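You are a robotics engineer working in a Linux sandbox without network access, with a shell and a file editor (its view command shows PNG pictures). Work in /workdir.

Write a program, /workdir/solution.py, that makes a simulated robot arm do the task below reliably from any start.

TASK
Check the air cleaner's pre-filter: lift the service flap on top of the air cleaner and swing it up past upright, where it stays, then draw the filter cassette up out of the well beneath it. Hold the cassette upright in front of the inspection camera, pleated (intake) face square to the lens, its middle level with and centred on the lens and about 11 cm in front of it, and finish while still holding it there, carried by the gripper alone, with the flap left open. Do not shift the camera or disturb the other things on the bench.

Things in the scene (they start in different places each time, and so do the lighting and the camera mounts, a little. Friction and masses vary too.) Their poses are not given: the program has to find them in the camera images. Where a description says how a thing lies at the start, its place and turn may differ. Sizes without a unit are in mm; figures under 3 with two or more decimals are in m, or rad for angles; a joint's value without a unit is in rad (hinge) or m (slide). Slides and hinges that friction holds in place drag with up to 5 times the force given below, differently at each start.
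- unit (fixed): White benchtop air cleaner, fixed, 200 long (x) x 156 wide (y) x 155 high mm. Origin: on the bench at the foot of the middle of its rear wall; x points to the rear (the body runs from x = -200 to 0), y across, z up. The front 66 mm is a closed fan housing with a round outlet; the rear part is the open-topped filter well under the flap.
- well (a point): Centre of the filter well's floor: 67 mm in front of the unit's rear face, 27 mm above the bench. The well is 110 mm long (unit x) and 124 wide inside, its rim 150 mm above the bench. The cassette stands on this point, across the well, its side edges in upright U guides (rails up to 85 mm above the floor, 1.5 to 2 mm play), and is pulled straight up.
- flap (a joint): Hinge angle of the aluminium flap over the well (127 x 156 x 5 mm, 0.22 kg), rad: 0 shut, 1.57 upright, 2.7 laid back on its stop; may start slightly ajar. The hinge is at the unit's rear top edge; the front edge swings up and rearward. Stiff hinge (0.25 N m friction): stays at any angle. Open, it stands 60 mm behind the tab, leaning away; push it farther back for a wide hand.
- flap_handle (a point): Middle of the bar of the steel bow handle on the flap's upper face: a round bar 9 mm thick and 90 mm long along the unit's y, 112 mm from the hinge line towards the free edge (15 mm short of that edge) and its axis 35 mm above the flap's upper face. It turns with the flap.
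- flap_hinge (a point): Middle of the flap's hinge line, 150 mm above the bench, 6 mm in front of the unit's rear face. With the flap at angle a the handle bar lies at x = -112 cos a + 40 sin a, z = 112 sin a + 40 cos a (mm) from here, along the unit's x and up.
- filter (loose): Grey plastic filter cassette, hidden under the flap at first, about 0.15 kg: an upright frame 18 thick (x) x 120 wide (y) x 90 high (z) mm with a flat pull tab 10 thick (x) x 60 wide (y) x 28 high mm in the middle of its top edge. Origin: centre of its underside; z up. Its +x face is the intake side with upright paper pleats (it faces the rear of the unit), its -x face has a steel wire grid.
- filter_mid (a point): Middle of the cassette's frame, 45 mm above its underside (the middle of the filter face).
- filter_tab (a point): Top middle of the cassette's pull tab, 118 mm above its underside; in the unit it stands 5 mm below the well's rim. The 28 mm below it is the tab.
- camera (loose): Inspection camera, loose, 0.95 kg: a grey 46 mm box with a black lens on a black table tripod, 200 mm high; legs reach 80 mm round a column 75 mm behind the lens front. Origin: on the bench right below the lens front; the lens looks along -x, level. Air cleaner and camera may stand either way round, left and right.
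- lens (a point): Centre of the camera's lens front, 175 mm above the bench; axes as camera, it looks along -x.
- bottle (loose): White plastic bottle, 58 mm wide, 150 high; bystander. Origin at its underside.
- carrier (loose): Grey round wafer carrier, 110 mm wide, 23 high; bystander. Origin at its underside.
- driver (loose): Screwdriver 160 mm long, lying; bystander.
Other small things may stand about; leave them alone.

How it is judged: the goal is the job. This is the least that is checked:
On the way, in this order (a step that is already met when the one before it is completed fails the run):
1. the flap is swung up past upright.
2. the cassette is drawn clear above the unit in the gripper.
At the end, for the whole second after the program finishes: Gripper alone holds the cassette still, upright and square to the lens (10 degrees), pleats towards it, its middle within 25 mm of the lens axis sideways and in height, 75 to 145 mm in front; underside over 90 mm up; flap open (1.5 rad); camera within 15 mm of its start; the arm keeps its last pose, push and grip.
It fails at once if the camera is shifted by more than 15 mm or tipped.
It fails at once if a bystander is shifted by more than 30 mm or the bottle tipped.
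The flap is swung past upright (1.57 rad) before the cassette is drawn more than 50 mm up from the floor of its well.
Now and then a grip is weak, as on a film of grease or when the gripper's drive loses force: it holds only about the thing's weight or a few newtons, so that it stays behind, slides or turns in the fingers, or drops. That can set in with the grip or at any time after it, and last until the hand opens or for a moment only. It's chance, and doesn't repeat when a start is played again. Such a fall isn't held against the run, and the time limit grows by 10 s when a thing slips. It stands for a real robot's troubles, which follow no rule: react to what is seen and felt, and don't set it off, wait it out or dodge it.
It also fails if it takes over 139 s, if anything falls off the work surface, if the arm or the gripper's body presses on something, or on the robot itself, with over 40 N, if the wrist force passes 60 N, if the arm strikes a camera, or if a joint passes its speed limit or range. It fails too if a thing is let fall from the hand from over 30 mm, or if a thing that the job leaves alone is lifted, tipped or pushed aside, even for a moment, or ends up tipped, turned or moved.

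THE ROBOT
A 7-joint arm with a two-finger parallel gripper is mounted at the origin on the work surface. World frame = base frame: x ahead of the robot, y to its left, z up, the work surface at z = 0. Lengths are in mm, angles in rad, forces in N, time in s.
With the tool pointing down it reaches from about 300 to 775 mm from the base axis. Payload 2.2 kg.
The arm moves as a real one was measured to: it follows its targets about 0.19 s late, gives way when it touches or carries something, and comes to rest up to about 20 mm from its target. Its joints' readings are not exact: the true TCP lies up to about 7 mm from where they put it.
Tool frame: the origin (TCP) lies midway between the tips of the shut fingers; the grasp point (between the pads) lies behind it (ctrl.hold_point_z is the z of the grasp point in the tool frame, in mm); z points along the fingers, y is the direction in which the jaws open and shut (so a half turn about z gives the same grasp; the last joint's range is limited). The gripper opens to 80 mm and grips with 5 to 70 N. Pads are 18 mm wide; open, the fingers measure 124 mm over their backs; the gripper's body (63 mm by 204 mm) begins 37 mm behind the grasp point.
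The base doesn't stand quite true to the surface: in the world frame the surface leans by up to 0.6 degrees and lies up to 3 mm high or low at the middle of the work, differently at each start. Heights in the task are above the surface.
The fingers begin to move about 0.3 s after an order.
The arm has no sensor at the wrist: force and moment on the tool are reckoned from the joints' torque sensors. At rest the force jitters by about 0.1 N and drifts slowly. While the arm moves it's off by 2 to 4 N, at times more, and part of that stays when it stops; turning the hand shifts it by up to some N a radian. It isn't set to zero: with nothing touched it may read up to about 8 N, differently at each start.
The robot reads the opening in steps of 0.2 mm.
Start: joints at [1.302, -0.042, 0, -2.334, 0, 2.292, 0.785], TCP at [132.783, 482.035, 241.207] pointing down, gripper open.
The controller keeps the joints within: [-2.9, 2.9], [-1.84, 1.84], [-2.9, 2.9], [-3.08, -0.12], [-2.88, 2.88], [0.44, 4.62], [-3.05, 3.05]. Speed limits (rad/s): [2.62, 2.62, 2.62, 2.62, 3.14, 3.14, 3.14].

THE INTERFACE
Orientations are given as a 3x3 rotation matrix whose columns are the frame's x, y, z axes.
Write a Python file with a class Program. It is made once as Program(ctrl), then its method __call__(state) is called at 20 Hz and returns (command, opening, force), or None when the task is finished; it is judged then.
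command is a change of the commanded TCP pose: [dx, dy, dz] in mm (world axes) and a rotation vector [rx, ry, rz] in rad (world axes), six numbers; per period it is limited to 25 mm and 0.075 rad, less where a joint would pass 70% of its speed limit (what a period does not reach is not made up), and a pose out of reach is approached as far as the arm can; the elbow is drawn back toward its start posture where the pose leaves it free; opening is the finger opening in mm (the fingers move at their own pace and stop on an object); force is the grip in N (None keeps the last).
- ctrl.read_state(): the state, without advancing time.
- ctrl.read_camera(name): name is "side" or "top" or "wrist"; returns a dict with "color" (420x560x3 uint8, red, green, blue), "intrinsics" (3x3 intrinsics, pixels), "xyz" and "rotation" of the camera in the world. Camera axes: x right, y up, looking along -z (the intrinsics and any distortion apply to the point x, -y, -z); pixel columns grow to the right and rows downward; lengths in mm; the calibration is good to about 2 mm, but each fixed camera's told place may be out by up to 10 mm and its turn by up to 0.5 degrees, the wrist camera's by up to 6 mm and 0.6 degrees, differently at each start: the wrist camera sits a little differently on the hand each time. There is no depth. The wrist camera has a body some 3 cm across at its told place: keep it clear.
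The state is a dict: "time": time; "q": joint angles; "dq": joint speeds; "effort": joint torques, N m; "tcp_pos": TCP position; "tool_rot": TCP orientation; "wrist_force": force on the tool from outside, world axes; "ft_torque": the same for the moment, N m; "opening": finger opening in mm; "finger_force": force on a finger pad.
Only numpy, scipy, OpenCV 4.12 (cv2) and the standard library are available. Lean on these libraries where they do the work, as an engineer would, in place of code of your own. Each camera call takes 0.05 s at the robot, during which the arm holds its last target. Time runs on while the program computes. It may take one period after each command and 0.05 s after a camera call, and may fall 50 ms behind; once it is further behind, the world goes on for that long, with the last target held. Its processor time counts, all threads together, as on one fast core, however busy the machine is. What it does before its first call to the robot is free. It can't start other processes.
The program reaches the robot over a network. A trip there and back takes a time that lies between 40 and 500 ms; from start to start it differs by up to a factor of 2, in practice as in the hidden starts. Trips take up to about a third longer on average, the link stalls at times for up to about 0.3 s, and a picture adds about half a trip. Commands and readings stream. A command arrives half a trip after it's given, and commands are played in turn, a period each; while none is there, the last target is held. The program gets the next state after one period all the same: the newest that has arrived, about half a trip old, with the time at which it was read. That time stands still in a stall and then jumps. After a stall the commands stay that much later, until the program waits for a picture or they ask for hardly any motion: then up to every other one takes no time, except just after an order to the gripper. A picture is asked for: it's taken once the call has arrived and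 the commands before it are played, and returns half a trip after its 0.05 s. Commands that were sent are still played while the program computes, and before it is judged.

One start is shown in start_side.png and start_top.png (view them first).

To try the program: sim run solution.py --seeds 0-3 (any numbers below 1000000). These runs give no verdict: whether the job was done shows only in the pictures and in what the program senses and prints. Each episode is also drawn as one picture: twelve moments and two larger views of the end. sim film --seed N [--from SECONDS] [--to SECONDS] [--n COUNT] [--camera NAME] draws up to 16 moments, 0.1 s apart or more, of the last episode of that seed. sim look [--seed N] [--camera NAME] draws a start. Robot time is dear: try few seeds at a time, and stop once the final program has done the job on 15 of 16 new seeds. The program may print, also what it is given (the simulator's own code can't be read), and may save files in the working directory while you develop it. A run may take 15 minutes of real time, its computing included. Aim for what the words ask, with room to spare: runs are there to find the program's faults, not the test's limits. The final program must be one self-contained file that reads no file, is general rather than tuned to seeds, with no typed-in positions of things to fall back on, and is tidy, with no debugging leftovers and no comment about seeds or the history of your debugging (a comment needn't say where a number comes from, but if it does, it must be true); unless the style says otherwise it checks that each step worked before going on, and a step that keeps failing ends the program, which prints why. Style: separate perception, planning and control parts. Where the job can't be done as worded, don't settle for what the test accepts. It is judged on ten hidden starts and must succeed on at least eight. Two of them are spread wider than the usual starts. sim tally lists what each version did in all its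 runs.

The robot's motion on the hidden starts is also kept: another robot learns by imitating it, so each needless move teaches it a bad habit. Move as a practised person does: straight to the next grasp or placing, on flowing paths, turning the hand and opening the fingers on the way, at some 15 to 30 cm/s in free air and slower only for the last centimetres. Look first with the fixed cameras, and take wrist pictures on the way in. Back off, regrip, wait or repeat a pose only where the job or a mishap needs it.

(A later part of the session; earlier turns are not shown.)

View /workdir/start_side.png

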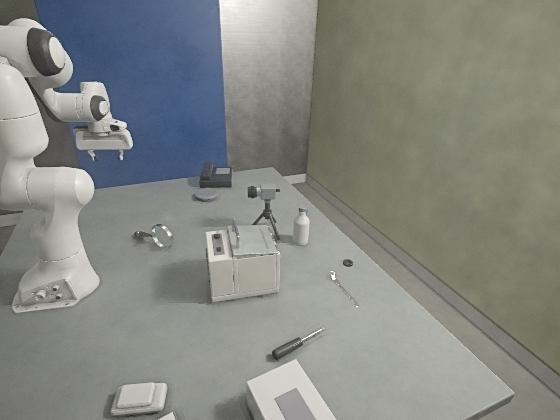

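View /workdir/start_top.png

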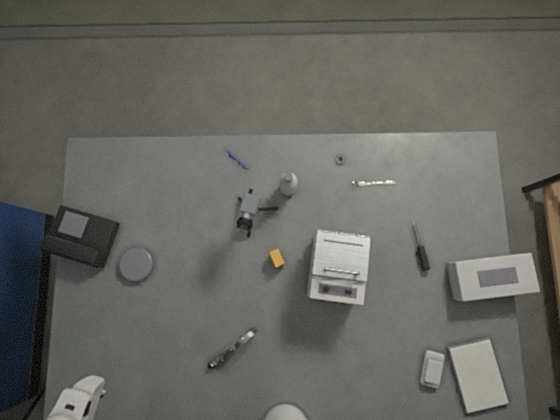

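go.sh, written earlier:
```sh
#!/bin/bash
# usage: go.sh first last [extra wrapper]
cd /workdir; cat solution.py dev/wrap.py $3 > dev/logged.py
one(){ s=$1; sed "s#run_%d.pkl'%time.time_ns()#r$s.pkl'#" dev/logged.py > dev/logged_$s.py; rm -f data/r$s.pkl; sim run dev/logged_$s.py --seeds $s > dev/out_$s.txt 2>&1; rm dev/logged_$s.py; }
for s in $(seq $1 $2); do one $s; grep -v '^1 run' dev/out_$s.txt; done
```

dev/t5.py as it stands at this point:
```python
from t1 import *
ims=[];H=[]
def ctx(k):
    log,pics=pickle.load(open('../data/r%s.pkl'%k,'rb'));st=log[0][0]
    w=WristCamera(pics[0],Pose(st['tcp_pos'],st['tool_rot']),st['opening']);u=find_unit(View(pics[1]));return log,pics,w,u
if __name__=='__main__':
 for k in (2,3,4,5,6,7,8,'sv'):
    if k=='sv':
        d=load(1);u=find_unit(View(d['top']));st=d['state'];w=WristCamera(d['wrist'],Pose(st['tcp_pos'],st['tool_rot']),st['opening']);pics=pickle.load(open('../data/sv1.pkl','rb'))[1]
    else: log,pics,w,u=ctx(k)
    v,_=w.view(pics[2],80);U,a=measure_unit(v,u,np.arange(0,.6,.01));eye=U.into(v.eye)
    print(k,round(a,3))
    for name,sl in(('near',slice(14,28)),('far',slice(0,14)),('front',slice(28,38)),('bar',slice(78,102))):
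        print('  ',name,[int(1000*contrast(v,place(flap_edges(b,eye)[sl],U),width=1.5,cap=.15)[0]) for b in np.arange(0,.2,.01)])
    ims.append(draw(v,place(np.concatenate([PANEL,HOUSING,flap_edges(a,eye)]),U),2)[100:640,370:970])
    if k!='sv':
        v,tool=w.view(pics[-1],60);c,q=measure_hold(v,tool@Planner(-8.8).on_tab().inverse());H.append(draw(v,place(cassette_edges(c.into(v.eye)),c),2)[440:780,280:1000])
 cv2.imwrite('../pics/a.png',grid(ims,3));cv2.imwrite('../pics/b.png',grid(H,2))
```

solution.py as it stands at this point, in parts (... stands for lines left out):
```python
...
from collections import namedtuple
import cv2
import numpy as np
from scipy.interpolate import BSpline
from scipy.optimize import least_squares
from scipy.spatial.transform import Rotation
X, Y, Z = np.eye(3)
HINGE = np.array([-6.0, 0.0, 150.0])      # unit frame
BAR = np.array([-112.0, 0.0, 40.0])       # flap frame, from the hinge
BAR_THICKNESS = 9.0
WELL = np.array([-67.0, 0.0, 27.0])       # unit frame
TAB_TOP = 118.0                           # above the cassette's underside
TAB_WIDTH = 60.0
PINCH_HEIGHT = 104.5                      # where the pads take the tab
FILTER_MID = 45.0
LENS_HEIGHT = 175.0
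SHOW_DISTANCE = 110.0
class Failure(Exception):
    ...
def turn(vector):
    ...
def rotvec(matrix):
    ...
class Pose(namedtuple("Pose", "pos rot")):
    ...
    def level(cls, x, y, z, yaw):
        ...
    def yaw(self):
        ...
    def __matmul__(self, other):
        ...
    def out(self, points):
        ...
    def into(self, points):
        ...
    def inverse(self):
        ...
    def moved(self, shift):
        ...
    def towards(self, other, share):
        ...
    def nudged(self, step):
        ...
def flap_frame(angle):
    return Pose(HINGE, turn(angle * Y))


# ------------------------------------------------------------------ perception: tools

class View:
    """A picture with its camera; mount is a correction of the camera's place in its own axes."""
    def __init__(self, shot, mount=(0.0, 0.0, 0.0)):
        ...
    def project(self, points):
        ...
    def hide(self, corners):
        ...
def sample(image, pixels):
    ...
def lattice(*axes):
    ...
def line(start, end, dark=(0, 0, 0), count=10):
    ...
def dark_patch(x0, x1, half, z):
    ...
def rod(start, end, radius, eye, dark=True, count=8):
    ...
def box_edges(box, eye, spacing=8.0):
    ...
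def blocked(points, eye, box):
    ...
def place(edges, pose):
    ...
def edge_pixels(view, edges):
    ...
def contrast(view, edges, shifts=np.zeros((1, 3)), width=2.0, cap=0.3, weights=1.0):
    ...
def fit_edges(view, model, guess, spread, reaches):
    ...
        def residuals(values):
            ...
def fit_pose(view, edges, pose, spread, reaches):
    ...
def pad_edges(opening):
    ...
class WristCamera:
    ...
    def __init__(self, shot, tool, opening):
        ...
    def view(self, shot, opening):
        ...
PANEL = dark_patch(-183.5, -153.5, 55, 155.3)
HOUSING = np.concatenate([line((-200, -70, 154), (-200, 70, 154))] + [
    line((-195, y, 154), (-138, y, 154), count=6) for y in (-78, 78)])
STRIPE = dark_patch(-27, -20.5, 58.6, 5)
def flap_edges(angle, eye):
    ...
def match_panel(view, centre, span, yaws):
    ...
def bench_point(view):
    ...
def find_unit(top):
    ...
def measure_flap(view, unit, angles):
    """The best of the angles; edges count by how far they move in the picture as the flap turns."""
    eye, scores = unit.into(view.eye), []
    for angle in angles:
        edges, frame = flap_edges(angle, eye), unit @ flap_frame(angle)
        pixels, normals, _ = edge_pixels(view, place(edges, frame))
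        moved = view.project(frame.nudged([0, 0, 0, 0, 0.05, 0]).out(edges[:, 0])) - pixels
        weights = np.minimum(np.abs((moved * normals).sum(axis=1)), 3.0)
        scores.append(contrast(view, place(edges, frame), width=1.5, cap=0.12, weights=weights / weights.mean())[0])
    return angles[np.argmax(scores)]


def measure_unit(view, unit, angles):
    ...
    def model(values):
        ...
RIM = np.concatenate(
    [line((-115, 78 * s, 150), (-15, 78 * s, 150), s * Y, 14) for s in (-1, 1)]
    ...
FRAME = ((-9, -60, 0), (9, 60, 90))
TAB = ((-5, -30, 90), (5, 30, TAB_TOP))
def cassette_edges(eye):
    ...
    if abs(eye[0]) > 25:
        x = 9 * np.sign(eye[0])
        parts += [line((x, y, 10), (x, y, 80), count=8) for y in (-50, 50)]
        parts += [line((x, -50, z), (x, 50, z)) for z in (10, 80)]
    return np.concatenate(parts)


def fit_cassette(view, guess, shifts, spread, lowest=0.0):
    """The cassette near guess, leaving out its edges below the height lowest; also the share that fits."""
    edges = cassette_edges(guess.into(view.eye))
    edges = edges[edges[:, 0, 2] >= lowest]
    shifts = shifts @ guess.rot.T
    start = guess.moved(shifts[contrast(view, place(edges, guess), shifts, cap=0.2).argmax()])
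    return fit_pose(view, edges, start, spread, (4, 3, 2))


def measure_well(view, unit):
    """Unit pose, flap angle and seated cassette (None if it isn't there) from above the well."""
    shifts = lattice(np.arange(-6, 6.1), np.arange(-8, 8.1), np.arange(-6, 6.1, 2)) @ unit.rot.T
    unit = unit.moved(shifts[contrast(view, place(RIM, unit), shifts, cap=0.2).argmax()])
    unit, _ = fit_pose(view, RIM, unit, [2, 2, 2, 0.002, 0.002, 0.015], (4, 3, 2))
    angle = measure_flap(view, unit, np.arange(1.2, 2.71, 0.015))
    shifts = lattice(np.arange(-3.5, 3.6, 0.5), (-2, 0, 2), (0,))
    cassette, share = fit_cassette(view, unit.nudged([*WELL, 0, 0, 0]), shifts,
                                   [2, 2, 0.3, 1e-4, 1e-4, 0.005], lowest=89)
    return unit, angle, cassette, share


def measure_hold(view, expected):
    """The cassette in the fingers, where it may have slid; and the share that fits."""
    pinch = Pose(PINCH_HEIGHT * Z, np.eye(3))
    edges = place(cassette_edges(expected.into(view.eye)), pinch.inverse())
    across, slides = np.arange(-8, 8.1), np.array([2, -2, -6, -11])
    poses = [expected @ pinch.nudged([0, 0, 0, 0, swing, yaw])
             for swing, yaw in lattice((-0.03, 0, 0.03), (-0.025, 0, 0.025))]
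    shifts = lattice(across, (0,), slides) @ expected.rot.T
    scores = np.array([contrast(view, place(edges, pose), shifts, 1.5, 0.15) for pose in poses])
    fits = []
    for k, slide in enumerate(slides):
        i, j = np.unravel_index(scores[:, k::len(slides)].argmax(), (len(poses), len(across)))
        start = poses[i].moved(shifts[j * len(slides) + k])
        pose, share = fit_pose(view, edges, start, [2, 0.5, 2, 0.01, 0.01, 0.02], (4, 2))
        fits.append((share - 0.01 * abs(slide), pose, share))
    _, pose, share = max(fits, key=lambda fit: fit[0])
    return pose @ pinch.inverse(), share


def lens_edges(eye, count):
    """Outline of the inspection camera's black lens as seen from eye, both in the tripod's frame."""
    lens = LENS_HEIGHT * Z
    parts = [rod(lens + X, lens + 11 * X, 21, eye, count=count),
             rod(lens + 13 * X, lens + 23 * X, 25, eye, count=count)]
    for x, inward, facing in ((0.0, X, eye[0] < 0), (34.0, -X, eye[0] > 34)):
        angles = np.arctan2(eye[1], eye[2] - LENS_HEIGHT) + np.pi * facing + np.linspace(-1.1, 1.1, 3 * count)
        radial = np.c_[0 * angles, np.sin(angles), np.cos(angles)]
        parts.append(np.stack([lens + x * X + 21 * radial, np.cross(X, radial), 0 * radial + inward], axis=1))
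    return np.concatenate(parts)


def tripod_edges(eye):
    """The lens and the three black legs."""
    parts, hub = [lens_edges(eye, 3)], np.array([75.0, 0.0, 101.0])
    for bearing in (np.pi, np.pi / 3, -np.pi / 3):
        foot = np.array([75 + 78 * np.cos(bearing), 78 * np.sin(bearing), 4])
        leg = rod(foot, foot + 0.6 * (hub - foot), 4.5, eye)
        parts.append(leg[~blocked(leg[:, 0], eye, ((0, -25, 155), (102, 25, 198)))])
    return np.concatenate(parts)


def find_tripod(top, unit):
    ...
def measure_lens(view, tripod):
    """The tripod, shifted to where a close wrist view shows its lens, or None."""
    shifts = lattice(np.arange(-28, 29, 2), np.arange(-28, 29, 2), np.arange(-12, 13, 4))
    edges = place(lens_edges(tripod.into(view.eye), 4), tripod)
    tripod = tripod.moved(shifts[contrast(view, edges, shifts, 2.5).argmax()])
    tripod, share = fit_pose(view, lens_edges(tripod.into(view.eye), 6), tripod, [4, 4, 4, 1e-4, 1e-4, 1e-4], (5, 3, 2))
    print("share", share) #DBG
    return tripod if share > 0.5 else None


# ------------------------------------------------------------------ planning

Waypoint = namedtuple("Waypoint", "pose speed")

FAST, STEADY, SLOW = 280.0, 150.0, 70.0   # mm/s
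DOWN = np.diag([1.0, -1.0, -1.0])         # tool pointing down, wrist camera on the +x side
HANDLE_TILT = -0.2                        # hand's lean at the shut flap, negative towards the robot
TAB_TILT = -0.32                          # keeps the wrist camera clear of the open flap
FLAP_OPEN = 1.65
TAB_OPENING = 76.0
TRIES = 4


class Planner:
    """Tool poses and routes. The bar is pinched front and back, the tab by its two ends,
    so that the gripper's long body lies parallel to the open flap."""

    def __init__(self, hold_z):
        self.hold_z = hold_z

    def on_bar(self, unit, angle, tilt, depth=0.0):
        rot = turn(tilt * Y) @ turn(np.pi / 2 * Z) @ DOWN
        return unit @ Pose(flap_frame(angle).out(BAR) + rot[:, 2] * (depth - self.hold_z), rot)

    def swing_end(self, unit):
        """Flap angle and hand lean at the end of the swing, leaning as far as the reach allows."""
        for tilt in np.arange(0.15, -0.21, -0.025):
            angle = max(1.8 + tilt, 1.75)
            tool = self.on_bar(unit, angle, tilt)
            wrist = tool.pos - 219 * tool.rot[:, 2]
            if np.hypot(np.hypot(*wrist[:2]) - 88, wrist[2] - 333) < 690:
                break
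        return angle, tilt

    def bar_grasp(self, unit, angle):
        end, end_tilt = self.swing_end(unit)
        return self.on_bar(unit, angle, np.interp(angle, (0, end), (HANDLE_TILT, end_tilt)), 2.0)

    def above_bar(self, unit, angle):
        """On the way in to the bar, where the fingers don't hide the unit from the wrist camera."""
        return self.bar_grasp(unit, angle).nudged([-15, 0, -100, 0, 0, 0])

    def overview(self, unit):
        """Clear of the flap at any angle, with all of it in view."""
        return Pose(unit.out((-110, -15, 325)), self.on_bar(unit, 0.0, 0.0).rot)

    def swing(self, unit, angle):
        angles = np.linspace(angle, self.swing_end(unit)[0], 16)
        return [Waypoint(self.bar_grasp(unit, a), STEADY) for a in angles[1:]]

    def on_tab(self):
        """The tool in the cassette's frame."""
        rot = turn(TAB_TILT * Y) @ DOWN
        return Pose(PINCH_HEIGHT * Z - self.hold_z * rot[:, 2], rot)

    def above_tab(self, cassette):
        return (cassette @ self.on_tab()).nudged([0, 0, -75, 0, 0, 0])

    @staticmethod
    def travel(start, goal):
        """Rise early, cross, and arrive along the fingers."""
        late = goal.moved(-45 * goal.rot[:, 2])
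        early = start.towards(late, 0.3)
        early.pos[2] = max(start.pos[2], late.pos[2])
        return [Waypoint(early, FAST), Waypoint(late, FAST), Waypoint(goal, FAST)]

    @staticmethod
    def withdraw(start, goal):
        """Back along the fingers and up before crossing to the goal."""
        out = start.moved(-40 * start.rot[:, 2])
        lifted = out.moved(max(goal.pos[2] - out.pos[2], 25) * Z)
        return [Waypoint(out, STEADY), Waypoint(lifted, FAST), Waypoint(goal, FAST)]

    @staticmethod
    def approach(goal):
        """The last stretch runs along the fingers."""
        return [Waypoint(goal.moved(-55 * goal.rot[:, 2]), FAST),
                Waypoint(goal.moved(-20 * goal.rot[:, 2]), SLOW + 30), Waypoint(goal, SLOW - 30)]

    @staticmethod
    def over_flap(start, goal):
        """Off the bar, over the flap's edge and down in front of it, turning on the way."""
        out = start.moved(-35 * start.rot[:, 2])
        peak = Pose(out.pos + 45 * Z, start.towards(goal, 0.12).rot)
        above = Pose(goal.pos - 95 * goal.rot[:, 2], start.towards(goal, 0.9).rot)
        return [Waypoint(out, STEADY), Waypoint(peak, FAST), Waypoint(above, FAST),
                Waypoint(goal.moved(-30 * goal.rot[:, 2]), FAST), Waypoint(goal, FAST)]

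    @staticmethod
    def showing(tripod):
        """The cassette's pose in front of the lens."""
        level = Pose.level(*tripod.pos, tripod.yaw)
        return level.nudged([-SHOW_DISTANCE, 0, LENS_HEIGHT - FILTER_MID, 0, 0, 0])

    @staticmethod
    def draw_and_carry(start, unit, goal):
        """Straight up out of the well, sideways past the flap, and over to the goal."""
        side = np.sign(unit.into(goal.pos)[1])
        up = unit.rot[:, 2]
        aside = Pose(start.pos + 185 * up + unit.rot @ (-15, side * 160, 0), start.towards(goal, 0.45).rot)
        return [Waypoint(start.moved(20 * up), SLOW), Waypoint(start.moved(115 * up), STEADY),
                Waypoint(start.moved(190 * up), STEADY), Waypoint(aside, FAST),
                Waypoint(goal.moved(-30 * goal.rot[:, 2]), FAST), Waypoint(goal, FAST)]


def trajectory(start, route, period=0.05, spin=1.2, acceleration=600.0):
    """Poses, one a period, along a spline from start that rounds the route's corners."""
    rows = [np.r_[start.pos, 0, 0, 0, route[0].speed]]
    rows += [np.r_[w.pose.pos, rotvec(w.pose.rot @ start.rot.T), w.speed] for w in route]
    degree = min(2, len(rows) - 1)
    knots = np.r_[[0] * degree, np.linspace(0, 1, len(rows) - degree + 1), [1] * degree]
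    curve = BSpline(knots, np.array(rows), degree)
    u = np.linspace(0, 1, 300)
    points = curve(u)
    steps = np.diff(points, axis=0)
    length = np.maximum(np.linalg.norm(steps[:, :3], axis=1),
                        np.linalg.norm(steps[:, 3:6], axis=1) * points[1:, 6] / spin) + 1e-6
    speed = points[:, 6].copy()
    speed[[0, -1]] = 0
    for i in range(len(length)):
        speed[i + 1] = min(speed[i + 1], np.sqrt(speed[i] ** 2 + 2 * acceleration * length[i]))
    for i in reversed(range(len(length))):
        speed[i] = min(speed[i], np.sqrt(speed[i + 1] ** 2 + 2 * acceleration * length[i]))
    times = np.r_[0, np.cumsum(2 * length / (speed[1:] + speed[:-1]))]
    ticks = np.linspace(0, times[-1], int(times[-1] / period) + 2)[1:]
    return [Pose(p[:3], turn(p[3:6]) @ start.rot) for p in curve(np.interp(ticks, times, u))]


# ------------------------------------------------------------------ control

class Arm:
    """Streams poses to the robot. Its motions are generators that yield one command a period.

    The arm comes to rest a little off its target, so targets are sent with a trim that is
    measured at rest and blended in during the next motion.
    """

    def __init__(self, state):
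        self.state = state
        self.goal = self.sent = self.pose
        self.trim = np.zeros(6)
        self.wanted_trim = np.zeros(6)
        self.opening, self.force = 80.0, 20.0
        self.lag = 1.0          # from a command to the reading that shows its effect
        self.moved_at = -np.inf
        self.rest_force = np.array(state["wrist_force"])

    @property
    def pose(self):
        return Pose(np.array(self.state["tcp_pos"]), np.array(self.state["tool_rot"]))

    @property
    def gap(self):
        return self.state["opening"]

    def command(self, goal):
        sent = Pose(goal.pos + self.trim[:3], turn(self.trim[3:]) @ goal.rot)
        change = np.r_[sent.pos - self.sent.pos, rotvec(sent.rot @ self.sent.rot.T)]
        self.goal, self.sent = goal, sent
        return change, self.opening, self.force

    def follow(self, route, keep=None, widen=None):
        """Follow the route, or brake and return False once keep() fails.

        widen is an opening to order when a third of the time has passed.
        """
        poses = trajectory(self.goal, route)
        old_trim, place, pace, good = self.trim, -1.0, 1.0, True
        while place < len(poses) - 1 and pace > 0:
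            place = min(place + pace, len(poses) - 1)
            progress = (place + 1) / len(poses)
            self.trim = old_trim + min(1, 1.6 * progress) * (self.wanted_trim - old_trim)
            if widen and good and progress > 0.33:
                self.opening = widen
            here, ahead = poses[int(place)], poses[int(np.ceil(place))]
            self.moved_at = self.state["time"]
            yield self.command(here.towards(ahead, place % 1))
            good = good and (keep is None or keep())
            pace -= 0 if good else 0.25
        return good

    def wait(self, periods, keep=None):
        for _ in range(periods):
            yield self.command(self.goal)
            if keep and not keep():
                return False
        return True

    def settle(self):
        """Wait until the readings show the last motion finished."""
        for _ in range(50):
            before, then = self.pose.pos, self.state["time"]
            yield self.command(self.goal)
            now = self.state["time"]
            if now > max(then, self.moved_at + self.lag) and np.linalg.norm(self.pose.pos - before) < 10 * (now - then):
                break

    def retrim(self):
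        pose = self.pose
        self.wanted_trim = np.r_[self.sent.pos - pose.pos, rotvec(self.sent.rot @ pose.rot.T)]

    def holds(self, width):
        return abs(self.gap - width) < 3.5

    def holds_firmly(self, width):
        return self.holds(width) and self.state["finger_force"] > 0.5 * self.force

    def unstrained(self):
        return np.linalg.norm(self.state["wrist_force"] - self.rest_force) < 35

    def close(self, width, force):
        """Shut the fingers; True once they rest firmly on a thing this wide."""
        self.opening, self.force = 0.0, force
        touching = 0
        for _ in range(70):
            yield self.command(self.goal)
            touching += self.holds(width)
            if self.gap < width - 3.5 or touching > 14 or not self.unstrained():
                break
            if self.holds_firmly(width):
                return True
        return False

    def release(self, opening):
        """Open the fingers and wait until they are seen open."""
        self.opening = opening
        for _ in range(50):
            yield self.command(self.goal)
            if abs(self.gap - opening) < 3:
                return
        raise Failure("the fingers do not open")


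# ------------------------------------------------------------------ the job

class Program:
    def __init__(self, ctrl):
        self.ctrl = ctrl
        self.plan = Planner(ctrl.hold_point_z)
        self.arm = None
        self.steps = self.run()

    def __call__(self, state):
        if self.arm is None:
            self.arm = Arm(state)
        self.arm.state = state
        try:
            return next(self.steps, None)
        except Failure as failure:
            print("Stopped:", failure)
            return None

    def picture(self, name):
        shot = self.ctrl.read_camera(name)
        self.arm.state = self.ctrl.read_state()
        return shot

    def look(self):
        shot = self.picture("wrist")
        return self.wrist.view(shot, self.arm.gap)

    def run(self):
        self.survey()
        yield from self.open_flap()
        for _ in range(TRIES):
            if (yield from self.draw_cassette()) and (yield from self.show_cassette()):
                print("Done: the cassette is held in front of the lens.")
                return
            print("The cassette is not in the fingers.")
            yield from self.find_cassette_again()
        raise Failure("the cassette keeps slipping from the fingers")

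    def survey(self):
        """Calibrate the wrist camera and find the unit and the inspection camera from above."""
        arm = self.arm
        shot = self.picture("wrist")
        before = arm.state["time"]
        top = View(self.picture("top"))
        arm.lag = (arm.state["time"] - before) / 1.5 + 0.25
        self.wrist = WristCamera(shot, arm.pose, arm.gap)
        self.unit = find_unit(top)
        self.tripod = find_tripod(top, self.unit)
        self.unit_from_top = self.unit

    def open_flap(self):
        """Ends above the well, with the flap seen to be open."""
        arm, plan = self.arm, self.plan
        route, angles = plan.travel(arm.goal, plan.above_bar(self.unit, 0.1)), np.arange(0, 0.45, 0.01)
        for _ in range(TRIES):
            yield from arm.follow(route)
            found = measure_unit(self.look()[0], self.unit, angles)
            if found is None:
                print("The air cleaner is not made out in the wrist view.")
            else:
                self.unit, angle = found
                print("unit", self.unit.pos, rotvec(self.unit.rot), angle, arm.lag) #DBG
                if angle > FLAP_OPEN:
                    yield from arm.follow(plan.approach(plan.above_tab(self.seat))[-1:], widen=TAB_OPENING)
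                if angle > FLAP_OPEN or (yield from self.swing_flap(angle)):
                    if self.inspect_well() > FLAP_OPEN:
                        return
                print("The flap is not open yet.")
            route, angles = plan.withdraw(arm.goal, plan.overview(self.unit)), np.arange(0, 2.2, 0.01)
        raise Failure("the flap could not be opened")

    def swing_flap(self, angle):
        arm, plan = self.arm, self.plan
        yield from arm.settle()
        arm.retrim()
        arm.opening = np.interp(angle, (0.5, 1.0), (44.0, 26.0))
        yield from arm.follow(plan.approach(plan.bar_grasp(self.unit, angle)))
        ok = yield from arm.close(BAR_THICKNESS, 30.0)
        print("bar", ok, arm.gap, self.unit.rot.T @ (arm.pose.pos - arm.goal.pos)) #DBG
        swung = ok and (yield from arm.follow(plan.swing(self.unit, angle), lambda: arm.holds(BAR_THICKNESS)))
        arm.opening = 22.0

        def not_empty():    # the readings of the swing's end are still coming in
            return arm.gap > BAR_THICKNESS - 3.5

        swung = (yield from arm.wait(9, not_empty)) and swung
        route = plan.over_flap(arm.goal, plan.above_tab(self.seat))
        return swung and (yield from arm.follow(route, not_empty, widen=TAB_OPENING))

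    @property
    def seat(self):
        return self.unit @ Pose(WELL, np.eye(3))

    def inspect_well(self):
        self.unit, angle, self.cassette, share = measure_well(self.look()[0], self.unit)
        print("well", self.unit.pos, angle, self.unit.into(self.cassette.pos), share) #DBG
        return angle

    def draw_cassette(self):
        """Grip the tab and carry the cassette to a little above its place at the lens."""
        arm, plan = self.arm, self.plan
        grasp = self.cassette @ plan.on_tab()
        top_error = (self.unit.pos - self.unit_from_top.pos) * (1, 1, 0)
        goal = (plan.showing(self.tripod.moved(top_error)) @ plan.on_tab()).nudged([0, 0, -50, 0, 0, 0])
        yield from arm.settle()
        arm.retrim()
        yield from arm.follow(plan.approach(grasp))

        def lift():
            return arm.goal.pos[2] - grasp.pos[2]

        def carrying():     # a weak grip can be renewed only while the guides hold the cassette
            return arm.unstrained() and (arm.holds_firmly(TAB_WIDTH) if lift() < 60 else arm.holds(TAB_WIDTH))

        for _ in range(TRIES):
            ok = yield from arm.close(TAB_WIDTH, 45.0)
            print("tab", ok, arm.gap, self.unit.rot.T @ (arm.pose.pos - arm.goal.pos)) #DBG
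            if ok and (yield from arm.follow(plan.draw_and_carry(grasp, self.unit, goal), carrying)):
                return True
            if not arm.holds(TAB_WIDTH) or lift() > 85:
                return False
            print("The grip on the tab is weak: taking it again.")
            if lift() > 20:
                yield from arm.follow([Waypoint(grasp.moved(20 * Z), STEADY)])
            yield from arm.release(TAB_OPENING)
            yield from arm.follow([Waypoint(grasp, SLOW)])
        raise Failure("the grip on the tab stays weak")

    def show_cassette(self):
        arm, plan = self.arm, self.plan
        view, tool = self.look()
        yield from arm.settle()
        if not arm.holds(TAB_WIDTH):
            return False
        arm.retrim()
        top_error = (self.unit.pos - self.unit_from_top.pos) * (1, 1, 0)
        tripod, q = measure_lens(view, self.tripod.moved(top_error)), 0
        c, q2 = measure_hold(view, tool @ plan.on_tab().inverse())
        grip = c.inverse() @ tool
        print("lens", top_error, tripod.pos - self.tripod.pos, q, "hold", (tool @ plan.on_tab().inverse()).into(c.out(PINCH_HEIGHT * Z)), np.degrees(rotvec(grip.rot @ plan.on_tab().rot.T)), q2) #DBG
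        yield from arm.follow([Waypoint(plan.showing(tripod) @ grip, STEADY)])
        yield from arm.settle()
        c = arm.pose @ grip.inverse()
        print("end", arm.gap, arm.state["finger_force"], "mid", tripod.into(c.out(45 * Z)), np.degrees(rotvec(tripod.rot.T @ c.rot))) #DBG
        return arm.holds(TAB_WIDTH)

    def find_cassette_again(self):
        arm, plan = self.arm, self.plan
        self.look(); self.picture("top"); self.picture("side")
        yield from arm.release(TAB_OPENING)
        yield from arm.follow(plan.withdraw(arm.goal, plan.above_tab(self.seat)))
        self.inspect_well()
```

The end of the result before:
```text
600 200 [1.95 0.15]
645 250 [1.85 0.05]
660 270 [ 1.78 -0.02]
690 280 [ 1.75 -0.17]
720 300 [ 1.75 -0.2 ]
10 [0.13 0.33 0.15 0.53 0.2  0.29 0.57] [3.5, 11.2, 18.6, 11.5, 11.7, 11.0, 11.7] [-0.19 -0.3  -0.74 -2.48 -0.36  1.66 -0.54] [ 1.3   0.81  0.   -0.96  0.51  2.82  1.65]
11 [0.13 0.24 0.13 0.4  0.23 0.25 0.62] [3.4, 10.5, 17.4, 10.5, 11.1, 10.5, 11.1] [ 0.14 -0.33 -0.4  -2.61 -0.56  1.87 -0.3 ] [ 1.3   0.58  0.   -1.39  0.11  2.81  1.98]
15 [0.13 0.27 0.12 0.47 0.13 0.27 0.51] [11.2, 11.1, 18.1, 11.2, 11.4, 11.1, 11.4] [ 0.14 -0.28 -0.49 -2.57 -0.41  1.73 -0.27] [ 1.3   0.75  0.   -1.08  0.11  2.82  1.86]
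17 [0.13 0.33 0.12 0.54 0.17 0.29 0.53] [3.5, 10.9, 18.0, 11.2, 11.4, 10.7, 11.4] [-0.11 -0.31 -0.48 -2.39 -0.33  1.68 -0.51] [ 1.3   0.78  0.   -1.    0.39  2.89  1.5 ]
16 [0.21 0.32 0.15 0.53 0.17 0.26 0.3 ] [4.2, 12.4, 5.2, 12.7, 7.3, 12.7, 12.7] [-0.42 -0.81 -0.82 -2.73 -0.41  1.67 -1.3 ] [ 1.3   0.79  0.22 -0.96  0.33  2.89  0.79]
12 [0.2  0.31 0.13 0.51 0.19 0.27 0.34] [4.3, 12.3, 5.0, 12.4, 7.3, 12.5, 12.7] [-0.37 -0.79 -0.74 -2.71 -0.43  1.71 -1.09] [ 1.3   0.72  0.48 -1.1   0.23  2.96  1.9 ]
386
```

```bash
cd /workdir; python3 - <<'E'
s=open('solution.py').read()
def rep(a,b):
    global s
    assert a in s,a
    s=s.replace(a,b)
def between(a,b,new):
    global s
    i=s.index(a);j=s.index(b,i) if b else len(s);s=s[:i]+new+s[j:]
rep('''        weights = np.minimum(np.abs((moved * normals).sum(axis=1)), 3.0)
        scores.append(contrast(view, place(edges, frame), width=1.5, cap=0.12, weights=weights / weights.mean())[0])''','''        weights = np.minimum(np.abs((moved * normals).sum(axis=1)), 3.0) * sample(view.clear, pixels)
        weights /= max(weights.mean(), 0.3)
        scores.append(contrast(view, place(edges, frame), width=1.5, cap=0.12, weights=weights)[0])''')
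rep('''    print("share", share) #DBG\n''','')
between('def fit_cassette','def measure_hold','''def measure_well(view, unit):
    """Unit pose, flap angle and pose of the seated cassette, from above the open well."""
    shifts = lattice(np.arange(-6, 6.1), np.arange(-9, 9.1), np.arange(-6, 6.1, 2)) @ unit.rot.T
    unit = unit.moved(shifts[contrast(view, place(RIM, unit), shifts, cap=0.2).argmax()])
    unit, _ = fit_pose(view, RIM, unit, [2, 2, 2, 0.002, 0.002, 0.015], (4, 3, 2))
    angle = measure_flap(view, unit, np.arange(1.45, 2.71, 0.015))
    seat = seat_in(unit)
    edges = cassette_edges(seat.into(view.eye))
    edges = edges[edges[:, 0, 2] > 89]
    shifts = lattice(np.arange(-3.5, 3.6, 0.5), (-2, 0, 2), (0,)) @ seat.rot.T
    seat = seat.moved(shifts[contrast(view, place(edges, seat), shifts, cap=0.2).argmax()])
    return unit, angle, fit_pose(view, edges, seat, [2, 2, 0.3, 1e-4, 1e-4, 0.005], (4, 3, 2))[0]


def search_cassette(view, trials, spread):
    """The best fitting pose of a loose cassette, or None; trials are pairs of a pose and shifts of it."""
    found = []
    for pose, shifts in trials:
        scores = contrast(view, place(cassette_edges(pose.into(view.eye)), pose), shifts, cap=0.12)
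        found.append((scores.max(), pose.moved(shifts[scores.argmax()])))
    fits = []
    for _, pose in sorted(found, key=lambda item: -item[0])[:8]:
        edges = cassette_edges(pose.into(view.eye))
        pose, share = fit_pose(view, edges, pose, spread, (5, 3, 2))
        fits.append((share * contrast(view, place(edges, pose), width=1.5, cap=0.12)[0], share, pose))
    _, share, pose = max(fits, key=lambda fit: fit[0])
    print("search", [(round(float(f[0]), 3), round(float(f[1]), 2)) for f in fits], pose.pos, np.degrees(rotvec(pose.rot))) #DBG
    return pose if share > 0.6 else None


def find_fallen(view, below, unit):
    """A cassette that fell tab up near the pose below: standing on the bench, or caught in the well."""
    shifts = lattice(np.arange(-48, 49, 3), np.arange(-40, 41, 4), (0,)) @ below.rot.T
    trials = [(below.nudged([0, y, 0, 0, 0, yaw]), shifts)
              for y, yaw in lattice(np.arange(-160, 161, 80), np.arange(-0.5, 0.51, 0.07))]
    if abs(unit.into(below.pos)[1]) < 160:
        shifts = lattice(np.arange(-18, 19, 3), np.arange(-48, 49, 4), np.arange(0, 126, 7)) @ unit.rot.T
        trials += [(seat_in(unit).nudged([0, 0, 0, roll, 0, yaw]), shifts)
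                   for roll, yaw in lattice(np.arange(-0.7, 0.71, 0.1), (-0.08, 0, 0.08))]
    return search_cassette(view, trials, [3, 3, 4, 0.03, 0.03, 0.04])


def measure_fallen(view, cassette):
    shifts = lattice(np.arange(-8, 8.1), np.arange(-8, 8.1, 2), np.arange(-9, 10, 3))
    trials = [(cassette.nudged([0, 0, 0, 0, 0, yaw]), shifts) for yaw in (-0.04, 0, 0.04)]
    return search_cassette(view, trials, [3, 3, 3, 0.02, 0.02, 0.03])


''')
rep('''    return Pose(HINGE, turn(angle * Y))
''','''    return Pose(HINGE, turn(angle * Y))


def seat_in(unit):
    """The pose of the cassette when it stands in its guides."""
    return Pose(unit.out(WELL), unit.rot)
''')
rep('''"""The cassette in the fingers, where it may have slid; and the share that fits."""''','''"""The cassette in the fingers, where it may have slid, or None."""''')
rep("    return pose @ pinch.inverse(), share\n","    return pose @ pinch.inverse() if share > 0.6 else None\n")
rep("    tripod, share = fit_pose(view, lens_edges(tripod.into(view.eye), 6), tripod, [4, 4, 4, 1e-4, 1e-4, 1e-4], (5, 3, 2))","    edges = lens_edges(tripod.into(view.eye), 6)\n    tripod, share = fit_pose(view, edges, tripod, [4, 4, 4, 1e-4, 1e-4, 1e-4], (5, 3, 2))")
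between('# ------------------------------------------------------------------ planning',None,'''# ------------------------------------------------------------------ planning

Waypoint = namedtuple("Waypoint", "pose speed")

FAST, STEADY, SLOW = 280.0, 160.0, 70.0   # mm/s
DOWN = np.diag([1.0, -1.0, -1.0])         # tool pointing down, wrist camera on the +x side
HANDLE_TILT = -0.2                        # hand's lean at the shut flap, negative towards the robot
TAB_TILT = -0.32                          # keeps the wrist camera clear of the open flap
CLEAR_HEIGHT = 315.0                      # fingertips above the upright flap, cassette above the unit


def backed(tool, distance):
    """The tool drawn back along its fingers."""
    return tool.moved(-distance * tool.rot[:, 2])


class Planner:
    """Tool poses and routes.

    The bar is pinched front and back and turns between the pads as the flap swings. The tab
    is pinched by its two ends, so that the gripper's long body lies parallel to the open flap.
    Routes to a viewpoint end along the fingers, like the approach that follows: friction in the
    joints then holds the arm off its target the same way at both places.
    """

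    def __init__(self, hold_z):
        self.hold_z = hold_z
        rot = turn(TAB_TILT * Y) @ DOWN
        self.tab_grip = Pose(PINCH_HEIGHT * Z - hold_z * rot[:, 2], rot)    # in the cassette's frame

    def on_bar(self, unit, angle, tilt):
        rot = turn(tilt * Y) @ turn(np.pi / 2 * Z) @ DOWN
        return unit @ Pose(flap_frame(angle).out(BAR) - self.hold_z * rot[:, 2], rot)

    def swing_end(self, unit):
        """Flap angle and hand lean at the end of the swing, leaning as far as the arm's reach allows."""
        for tilt in np.arange(0.15, -0.21, -0.025):
            angle = max(1.8 + tilt, 1.78)
            wrist = backed(self.on_bar(unit, angle, tilt), 219).pos
            if np.hypot(np.hypot(*wrist[:2]) - 88, wrist[2] - 333) < 685:
                break
        return angle, tilt

    def bar_grasp(self, unit, angle):
        end, end_tilt = self.swing_end(unit)
        return self.on_bar(unit, angle, np.interp(angle, (0, end), (HANDLE_TILT, end_tilt)))

    def above_bar(self, unit):
        """On the way in to the bar, where the fingers don't hide the unit from the wrist camera."""
        return self.bar_grasp(unit, 0.1).nudged([-15, 0, -100, 0, 0, 0])

    def above_flap(self, unit):
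        """Clear of the flap at any angle, with all of it in view."""
        return Pose(unit.out((-110, -15, CLEAR_HEIGHT + 10)), self.on_bar(unit, 0.0, 0.0).rot)

    def above_tab(self, cassette):
        return backed(cassette @ self.tab_grip, 75)

    def above_fall(self, below):
        """High over a fallen cassette, with its pleated face in view."""
        return below @ Pose(np.array([35.0, 0.0, CLEAR_HEIGHT + 15]), self.tab_grip.rot)

    @staticmethod
    def showing(tripod):
        """The cassette's pose in front of the lens."""
        level = Pose.level(*tripod.pos, tripod.yaw)
        return level.nudged([-SHOW_DISTANCE, 0, LENS_HEIGHT - FILTER_MID, 0, 0, 0])

    @staticmethod
    def hand_fits(tool, unit, flap_angle, tripod):
        """Whether the gripper's body and the wrist camera keep clear of the unit, flap and tripod."""
        across = np.linspace(-104, 104, 9)
        hand = tool.out(np.vstack([lattice((-22, 22), across, (-44,)), lattice((-34, 34), across, (-65, -110)),
                                   lattice((50, 86), (-37, -1), (-72, -108))]))
        obstacles = ((unit, (-205, -83, -50), (5, 83, 156)),
                     (unit @ flap_frame(flap_angle), (-132, -83, -5), (0, 83, 50)),
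                     (tripod, (-15, -40, -50), (125, 40, 215)))
        return not any(((frame.into(hand) > low) & (frame.into(hand) < high)).all(axis=1).any()
                       for frame, low, high in obstacles)

    @staticmethod
    def travel(start, goal):
        """Rise early, cross, and come down to the goal."""
        late = backed(goal, 45)
        early = start.towards(late, 0.3)
        early = early.moved((max(start.pos[2], late.pos[2]) - early.pos[2]) * Z)
        return [Waypoint(early, FAST), Waypoint(late, FAST), Waypoint(goal, FAST)]

    @staticmethod
    def withdraw(start, goal):
        """Get the fingers clear and rise before crossing to the goal."""
        out, late = backed(start, 40), backed(goal, 30)
        lifted = out.moved(max(late.pos[2] - out.pos[2], 25) * Z)
        return [Waypoint(out, STEADY), Waypoint(lifted, FAST), Waypoint(late, FAST), Waypoint(goal, FAST)]

    @staticmethod
    def approach(goal):
        return [Waypoint(backed(goal, 55), FAST), Waypoint(backed(goal, 20), 100.0), Waypoint(goal, 40.0)]

    def swing(self, unit, angle):
        angles = np.linspace(angle, self.swing_end(unit)[0], 16)
        return [Waypoint(self.bar_grasp(unit, a), STEADY) for a in angles[1:]]

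    @staticmethod
    def over_flap(start, goal):
        """Off the bar, over the flap's edge and down in front of it, turning on the way."""
        out = backed(start, 35)
        peak = Pose(out.pos + 45 * Z, start.towards(goal, 0.12).rot)
        above = Pose(backed(goal, 95).pos, start.towards(goal, 0.9).rot)
        return [Waypoint(out, STEADY), Waypoint(peak, STEADY), Waypoint(above, FAST),
                Waypoint(backed(goal, 30), FAST), Waypoint(goal, FAST)]

    @staticmethod
    def carry(start, unit, goal):
        """Straight up, sideways past the flap if the start is over the unit, and on to the goal."""
        local, up = unit.into(start.pos), unit.rot[:, 2]
        over_unit = abs(local[1]) < 150
        rise = (CLEAR_HEIGHT if over_unit else unit.into(goal.pos)[2]) - local[2]
        route = [Waypoint(start.moved(20 * up), SLOW), Waypoint(start.moved(0.6 * rise * up), STEADY),
                 Waypoint(start.moved(rise * up), STEADY)]
        if over_unit:
            aside = (min(local[0], WELL[0]) - 15, 160 * np.sign(unit.into(goal.pos)[1]), CLEAR_HEIGHT - 5)
            route.append(Waypoint(Pose(unit.out(aside), start.towards(goal, 0.45).rot), FAST))
        return route + [Waypoint(backed(goal, 25), FAST), Waypoint(goal, FAST)]


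def trajectory(start, route, period=0.05, spin=1.1, acceleration=600.0):
    """Poses, one a period, along a spline from start that rounds the route's corners."""
    rows = [np.r_[start.pos, 0, 0, 0, route[0].speed]]
    rows += [np.r_[w.pose.pos, rotvec(w.pose.rot @ start.rot.T), w.speed] for w in route]
    degree = min(2, len(rows) - 1)
    knots = np.r_[[0] * degree, np.linspace(0, 1, len(rows) - degree + 1), [1] * degree]
    curve = BSpline(knots, np.array(rows), degree)
    u = np.linspace(0, 1, 300)
    points = curve(u)
    steps = np.diff(points, axis=0)
    length = np.maximum(np.linalg.norm(steps[:, :3], axis=1),
                        np.linalg.norm(steps[:, 3:6], axis=1) * points[1:, 6] / spin) + 1e-6
    speed = points[:, 6].copy()
    speed[[0, -1]] = 0
    for i in range(len(length)):
        speed[i + 1] = min(speed[i + 1], np.sqrt(speed[i] ** 2 + 2 * acceleration * length[i]))
    for i in reversed(range(len(length))):
        speed[i] = min(speed[i], np.sqrt(speed[i + 1] ** 2 + 2 * acceleration * length[i]))
    times = np.r_[0, np.cumsum(2 * length / (speed[1:] + speed[:-1]))]
    ticks = np.linspace(0, times[-1], int(times[-1] / period) + 2)
    return [Pose(p[:3], turn(p[3:6]) @ start.rot) for p in curve(np.interp(ticks, times, u))]


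# ------------------------------------------------------------------ control

class Arm:
    """Streams poses to the robot. Its motions are generators that yield one command a period.

    The arm comes to rest a little off its target, so targets are sent with a trim that is
    measured at rest and blended in during the next motion.
    """

    def __init__(self, state):
        self.state = state
        self.goal = self.sent = self.pose
        self.trim = self.wanted_trim = np.zeros(6)
        self.opening, self.force = 80.0, 20.0
        self.rest_force = np.array(state["wrist_force"])
        self.lag = 1.0          # s from a command to the reading that shows its effect
        self.moved_at = -np.inf

    @property
    def pose(self):
        return Pose(np.array(self.state["tcp_pos"]), np.array(self.state["tool_rot"]))

    @property
    def gap(self):
        return self.state["opening"]

    def holds(self, width):
        return abs(self.gap - width) < 3.5

    def holds_firmly(self, width):
        return self.holds(width) and self.state["finger_force"] > 0.5 * self.force

    def unstrained(self):
        return np.linalg.norm(self.state["wrist_force"] - self.rest_force) < 35

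    def command(self, goal):
        sent = Pose(goal.pos + self.trim[:3], turn(self.trim[3:]) @ goal.rot)
        change = np.r_[sent.pos - self.sent.pos, rotvec(sent.rot @ self.sent.rot.T)]
        self.goal, self.sent = goal, sent
        return change, self.opening, self.force

    def follow(self, route, keep=None, widen=None):
        """Follow the route, or brake and return False once keep() fails.

        widen is an opening to order when two fifths of the time have passed.
        """
        poses = trajectory(self.goal, route)
        old_trim, last = self.trim, len(poses) - 1
        index, pace, good = 0.0, 1.0, True
        while index < last and pace > 0:
            index = min(index + pace, last)
            self.trim = old_trim + min(1, 1.6 * index / last) * (self.wanted_trim - old_trim)
            if widen and good and index > 0.4 * last:
                self.opening = widen
            self.moved_at = self.state["time"]
            yield self.command(poses[int(index)].towards(poses[int(np.ceil(index))], index % 1))
            good = good and (keep is None or keep())
            pace -= 0 if good else 0.25
        return good

    def wait(self, periods, keep):
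        """Stand still; False if keep() fails meanwhile."""
        good = True
        for _ in range(periods):
            yield self.command(self.goal)
            good = good and keep()
        return good

    def settle(self):
        """Wait until the readings show the last motion finished."""
        for _ in range(50):
            before, then = self.pose.pos, self.state["time"]
            yield self.command(self.goal)
            now = self.state["time"]
            still = now > then and np.linalg.norm(self.pose.pos - before) < 10 * (now - then)
            if still and now > self.moved_at + self.lag:
                break

    def retrim(self):
        yield from self.settle()
        pose = self.pose
        self.wanted_trim = np.r_[self.sent.pos - pose.pos, rotvec(self.sent.rot @ pose.rot.T)]

    def close(self, width, force):
        """Shut the fingers; True once they rest firmly on a thing this wide."""
        self.opening, self.force = 0.0, force
        touching = 0
        for _ in range(70):
            yield self.command(self.goal)
            touching += self.holds(width)
            if self.holds_firmly(width):
                return True
            if self.gap < width - 3.5 or touching > 14 or not self.unstrained():
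                break
        return False

    def release(self, opening):
        """Open the fingers and wait until they are seen open."""
        self.opening = opening
        for _ in range(60):
            yield self.command(self.goal)
            if self.gap > opening - 3:
                return
        raise Failure("the fingers do not open")


# ------------------------------------------------------------------ the job

TRIES = 4
FLAP_OPEN = 1.62
BAR_FORCE, TAB_FORCE = 30.0, 45.0
TAB_OPENING = 76.0
GUIDED_LIFT = 80.0      # up to here the guides keep the cassette in its place


class Program:
    def __init__(self, ctrl):
        self.ctrl = ctrl
        self.plan = Planner(ctrl.hold_point_z)
        self.arm = self.wrist = None
        self.unit = self.flap_angle = self.cassette = self.tripod = None
        self.last_hold = None       # the tool's pose when the tab was last felt between the pads
        self.steps = self.run()

    def __call__(self, state):
        if self.arm is None:
            self.arm = Arm(state)
        self.arm.state = state
        if self.arm.opening == 0 and self.arm.holds(TAB_WIDTH):
            self.last_hold = self.arm.pose
        try:
            return next(self.steps, None)
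        except Failure as failure:
            print("Stopped:", failure)
            return None

    def picture(self, name):
        shot = self.ctrl.read_camera(name)
        self.arm.state = self.ctrl.read_state()
        return shot

    def look(self):
        """A wrist view and the tool's pose for it."""
        shot = self.picture("wrist")
        return self.wrist.view(shot, self.arm.gap)

    def run(self):
        self.survey()
        unit_from_top = self.unit
        yield from self.open_flap()
        # The top camera misplaces the tripod much as it misplaced the unit.
        self.tripod = self.tripod.moved((self.unit.pos - unit_from_top.pos) * (1, 1, 0))
        for attempt in range(TRIES):
            if attempt:
                print("The cassette is not in the fingers: going back for it.")
                yield from self.find_cassette_again()
            if (yield from self.draw_cassette()) and (yield from self.show_cassette()):
                print("Done: the cassette is held in front of the lens.")
                return
        raise Failure("the cassette keeps slipping from the fingers")

    def survey(self):
        """Find the unit and the inspection camera from above, and calibrate the wrist camera."""
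        arm = self.arm
        top = View(self.picture("top"))
        before = arm.state["time"]
        shot = self.picture("wrist")
        arm.lag = (arm.state["time"] - before) / 1.5 + 0.25     # a picture takes one and a half trips
        self.wrist = WristCamera(shot, arm.pose, arm.gap)
        self.unit = find_unit(top)
        self.tripod = find_tripod(top, self.unit)

    def open_flap(self):
        """Ends above the well, with the flap seen open and the cassette located."""
        arm, plan = self.arm, self.plan
        route, angles = plan.travel(arm.goal, plan.above_bar(self.unit)), np.arange(0, 0.45, 0.01)
        for _ in range(TRIES):
            yield from arm.follow(route)
            found = measure_unit(self.look()[0], self.unit, angles)
            if found:
                self.unit, angle = found
                print("unit", self.unit.pos, rotvec(self.unit.rot), angle, arm.lag) #DBG
                if angle > FLAP_OPEN:
                    arm.opening = TAB_OPENING
                    yield from arm.follow(plan.travel(arm.goal, plan.above_tab(seat_in(self.unit))))
                    self.inspect_well()
                    return
                if (yield from self.swing_flap(angle)):
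                    self.inspect_well()
                    if self.flap_angle > FLAP_OPEN:
                        return
            print("The flap is not known to be open: looking at it from above.")
            route, angles = plan.withdraw(arm.goal, plan.above_flap(self.unit)), np.arange(0, 2.2, 0.01)
        raise Failure("the flap could not be opened")

    def swing_flap(self, angle):
        """Swing the flap up by its bar and go on to above the well; False if the bar got away."""
        arm, plan = self.arm, self.plan

        def pulling():
            return arm.holds(BAR_THICKNESS) and arm.unstrained()

        def not_empty():    # the readings of the swing's end come in while the hand lets go and leaves
            return arm.gap > BAR_THICKNESS - 3.5

        yield from arm.retrim()
        arm.opening = np.interp(angle, (0.5, 1.0), (44.0, 26.0))    # less room beside a raised flap
        yield from arm.follow(plan.approach(plan.bar_grasp(self.unit, angle)))
        gripped = yield from arm.close(BAR_THICKNESS, BAR_FORCE)
        print("bar", gripped, arm.gap, self.unit.rot.T @ (arm.pose.pos - arm.goal.pos)) #DBG
        swung = gripped and (yield from arm.follow(plan.swing(self.unit, angle), pulling))
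        arm.opening = 22.0
        if not ((yield from arm.wait(9, not_empty)) and swung):
            return False
        route = plan.over_flap(arm.goal, plan.above_tab(seat_in(self.unit)))
        return (yield from arm.follow(route, not_empty, widen=TAB_OPENING))

    def inspect_well(self):
        self.unit, self.flap_angle, self.cassette = measure_well(self.look()[0], self.unit)
        print("well", self.unit.pos, self.flap_angle, self.unit.into(self.cassette.pos)) #DBG

    def draw_cassette(self):
        """Grip the tab and carry the cassette to a little above its place at the lens."""
        arm, plan = self.arm, self.plan
        grasp = self.cassette @ plan.tab_grip
        route = plan.carry(grasp, self.unit, backed(plan.showing(self.tripod) @ plan.tab_grip, 50))

        def lift():
            return arm.goal.pos[2] - grasp.pos[2]

        def carrying():     # a weak grip can be renewed only early in the lift
            held = arm.holds_firmly(TAB_WIDTH) if lift() < GUIDED_LIFT - 20 else arm.holds(TAB_WIDTH)
            return held and arm.unstrained()

        yield from arm.retrim()
        yield from arm.follow(plan.approach(grasp))
        self.last_hold = grasp
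        for _ in range(TRIES):
            gripped = yield from arm.close(TAB_WIDTH, TAB_FORCE)
            print("tab", gripped, arm.gap, self.unit.rot.T @ (arm.pose.pos - arm.goal.pos)) #DBG
            if gripped and (yield from arm.follow(route, carrying)):
                return True
            if not arm.holds(TAB_WIDTH):
                return False
            if lift() > GUIDED_LIFT:
                raise Failure("the cassette caught on something on the way")
            print("The grip on the tab is not sound: taking it again.")
            if lift() > 20:     # low enough to let go, and above the tab should it have slipped out
                yield from arm.follow([Waypoint(grasp.moved(20 * Z), STEADY)])
            yield from arm.release(TAB_OPENING)
            yield from arm.follow([Waypoint(grasp, SLOW)])
        raise Failure("no sound grip on the tab")

    def show_cassette(self):
        """Measure the lens and the hold, and centre the cassette; False if it has fallen."""
        arm, plan = self.arm, self.plan
        for _ in range(TRIES):
            view, tool = self.look()
            yield from arm.retrim()
            if not arm.holds(TAB_WIDTH):
                return False
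            tripod = measure_lens(view, self.tripod)
            held = measure_hold(view, tool @ plan.tab_grip.inverse())
            if not (tripod and held):
                print("The wrist view is unclear: going by the earlier measurements.")
            self.tripod = tripod or self.tripod
            grip = held.inverse() @ tool if held else plan.tab_grip
            goal = plan.showing(self.tripod) @ grip
            there = np.linalg.norm(arm.pose.pos - goal.pos) < 8
            if not there:
                yield from arm.follow([Waypoint(goal, STEADY)])
                yield from arm.settle()
            if not arm.holds(TAB_WIDTH):
                return False
            c = arm.pose @ grip.inverse() #DBG
            print("end", arm.state["finger_force"], "pinch", grip.out([0, 0, -8.8]), "mid", self.tripod.into(c.out(45 * Z)), np.degrees(rotvec(self.tripod.rot.T @ c.rot))) #DBG
            if there or (arm.holds_firmly(TAB_WIDTH) and np.linalg.norm(arm.pose.pos - goal.pos) < 10):
                return True
        raise Failure("the cassette does not come to rest in front of the lens")

    def find_cassette_again(self):
        """Ends above the tab with open fingers and the cassette located."""
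        arm, plan, seat = self.arm, self.plan, seat_in(self.unit)
        lost = self.last_hold @ plan.tab_grip.inverse()
        yield from arm.release(TAB_OPENING)
        *aside, height = seat.into(lost.pos)
        if np.hypot(*aside) < 20 and height < GUIDED_LIFT:
            yield from arm.follow(plan.withdraw(arm.goal, plan.above_tab(seat)))
            self.inspect_well()
            return
        spot = (self.last_hold.pos + arm.goal.pos) / 2
        below = Pose.level(spot[0], spot[1], self.unit.pos[2] / 2, lost.yaw)
        yield from arm.follow(plan.travel(arm.goal, plan.above_fall(below)))
        cassette = find_fallen(self.look()[0], below, self.unit)
        if cassette is None:
            raise Failure("the cassette fell and is not seen standing with its tab up")
        if not plan.hand_fits(cassette @ plan.tab_grip, self.unit, self.flap_angle, self.tripod):
            raise Failure("the cassette fell where the hand cannot get at its tab")
        yield from arm.follow(plan.travel(arm.goal, plan.above_tab(cassette)))
        self.cassette = measure_fallen(self.look()[0], cassette)
        if self.cassette is None:
            raise Failure("the fallen cassette is not made out from close by")
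''')
open('solution.py','w').write(s)
E
cd dev; sed -i "s/WristCamera(pics\[0\]/WristCamera(pics[1]/; s/View(pics\[1\])/View(pics[0])/" t5.py
for p in "22 75" "23 38"; do set -- $p; (echo "DROP=$2"; cat drop.py) > d.py; ./go.sh $1 $1 dev/d.py; done;  (echo "DROP=10"; cat drop.py) > d.py; ./go.sh 24 24 dev/d.py
```

```text
seed 22: ran (35.03 s, 1.17 s of it while the program computed)
  peaks (forces smoothed over 0.04 s; joint_speed as a share of its limit): {'wrist_N': 13.48, 'joint_speed': 0.42}
  printed:
    unit [ 613.79 -167.85    2.26] [-0.01  0.    0.09] 0.039426687593083785 0.6833333333333333
    bar True 8.398 [-1.   -0.46 -0.36]
    well [ 613.12 -164.62    2.77] 1.899999999999997 [-66.47  -0.42  26.98]
    tab True 59.526999999999994 [0.48 1.01 3.07]
    The cassette is not in the fingers: going back for it.
    search [(0.072, 0.81), (0.052, 0.64), (0.053, 0.67), (0.071, 0.8), (0.056, 0.68), (0.052, 0.65), (0.065, 0.77), (0.072, 0.81)] [540.45 131.69  -3.39] [0.29 0.81 9.72]
    search [(0.073, 0.79), (0.072, 0.78), (0.077, 0.78)] [536.77 134.16  -6.35] [ 0.65  0.48 10.42]
    tab True 59.526999999999994 [ 0.41 -2.05  5.26]
    end 45.20665087698944 pinch [  1.61   0.04 107.35] mid [-116.11   -0.77  171.05] [-0.16  0.38 -0.02]
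    Done: the cassette is held in front of the lens.
       grip 8.17 firm gap 8.4 f 30.0 z 188
       grip 15.32 firm gap 59.5 f 45.0 z 129
       grip 29.12 firm gap 59.5 f 45.2 z 95
seed 22 drawn, picture: /workdir/pics/film_51_22.png
seed 23: ran (24.16 s, 1.12 s of it while the program computed)
  peaks (forces smoothed over 0.04 s; joint_speed as a share of its limit): {'wrist_N': 13.93, 'joint_speed': 0.57}
  printed:
    unit [630.2  208.8    5.75] [-0.   -0.01 -0.25] 0.053819499682363124 0.8111333333333333
    bar True 8.398 [-4.56  0.21 -0.4 ]
    well [627.04 213.9    5.46] 1.8699999999999972 [-67.9   -0.71  26.94]
    tab True 59.526999999999994 [ 0.19 -0.89  4.17]
    The cassette is not in the fingers: going back for it.
    search [(0.035, 0.62), (0.035, 0.59), (0.036, 0.59), (0.035, 0.58), (0.029, 0.53), (0.026, 0.46), (0.029, 0.5), (0.025, 0.5)] [466.05  23.18  -1.04] [ -2.86   1.81 -42.91]
    Stopped: the cassette fell and is not seen standing with its tab up
       grip 7.36 firm gap 8.4 f 30.0 z 192
       grip 14.55 none gap 76.1 f 0.1 z 132
       grip 18.02 weak gap 60.0 f 4.2 z 311
       grip 18.07 none gap 63.0 f 0.0 z 311
seed 23 drawn, picture: /workdir/pics/film_52_23.png
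seed 24: ran (32.87 s, 0.47 s of it while the program computed)
  peaks (forces smoothed over 0.04 s; joint_speed as a share of its limit): {'wrist_N': 10.48, 'joint_speed': 0.45}
  printed:
    unit [ 617.49 -203.32    1.53] [-0.01  0.   -0.  ] -0.0004044532356475161 0.8777999999999999
    bar True 8.398 [-0.69  0.09  0.32]
    well [ 618.01 -199.      2.49] 1.899999999999997 [-67.2   -0.37  27.04]
    tab True 59.526999999999994 [-0.2   1.25  2.41]
    The cassette is not in the fingers: going back for it.
    well [ 618.43 -198.6     2.74] 1.8849999999999971 [-66.     0.97  26.94]
    tab True 59.526999999999994 [-0.19  1.46  1.91]
    end 45.000364780426025 pinch [ -0.05  -0.03 106.36] mid [-111.     -3.53  175.58] [-1.5   0.34 -0.35]
    Done: the cassette is held in front of the lens.
       grip 8.40 firm gap 8.4 f 30.0 z 183
       grip 15.93 firm gap 59.5 f 45.0 z 128
seed 24 drawn, picture: /workdir/pics/film_53_24.png
```

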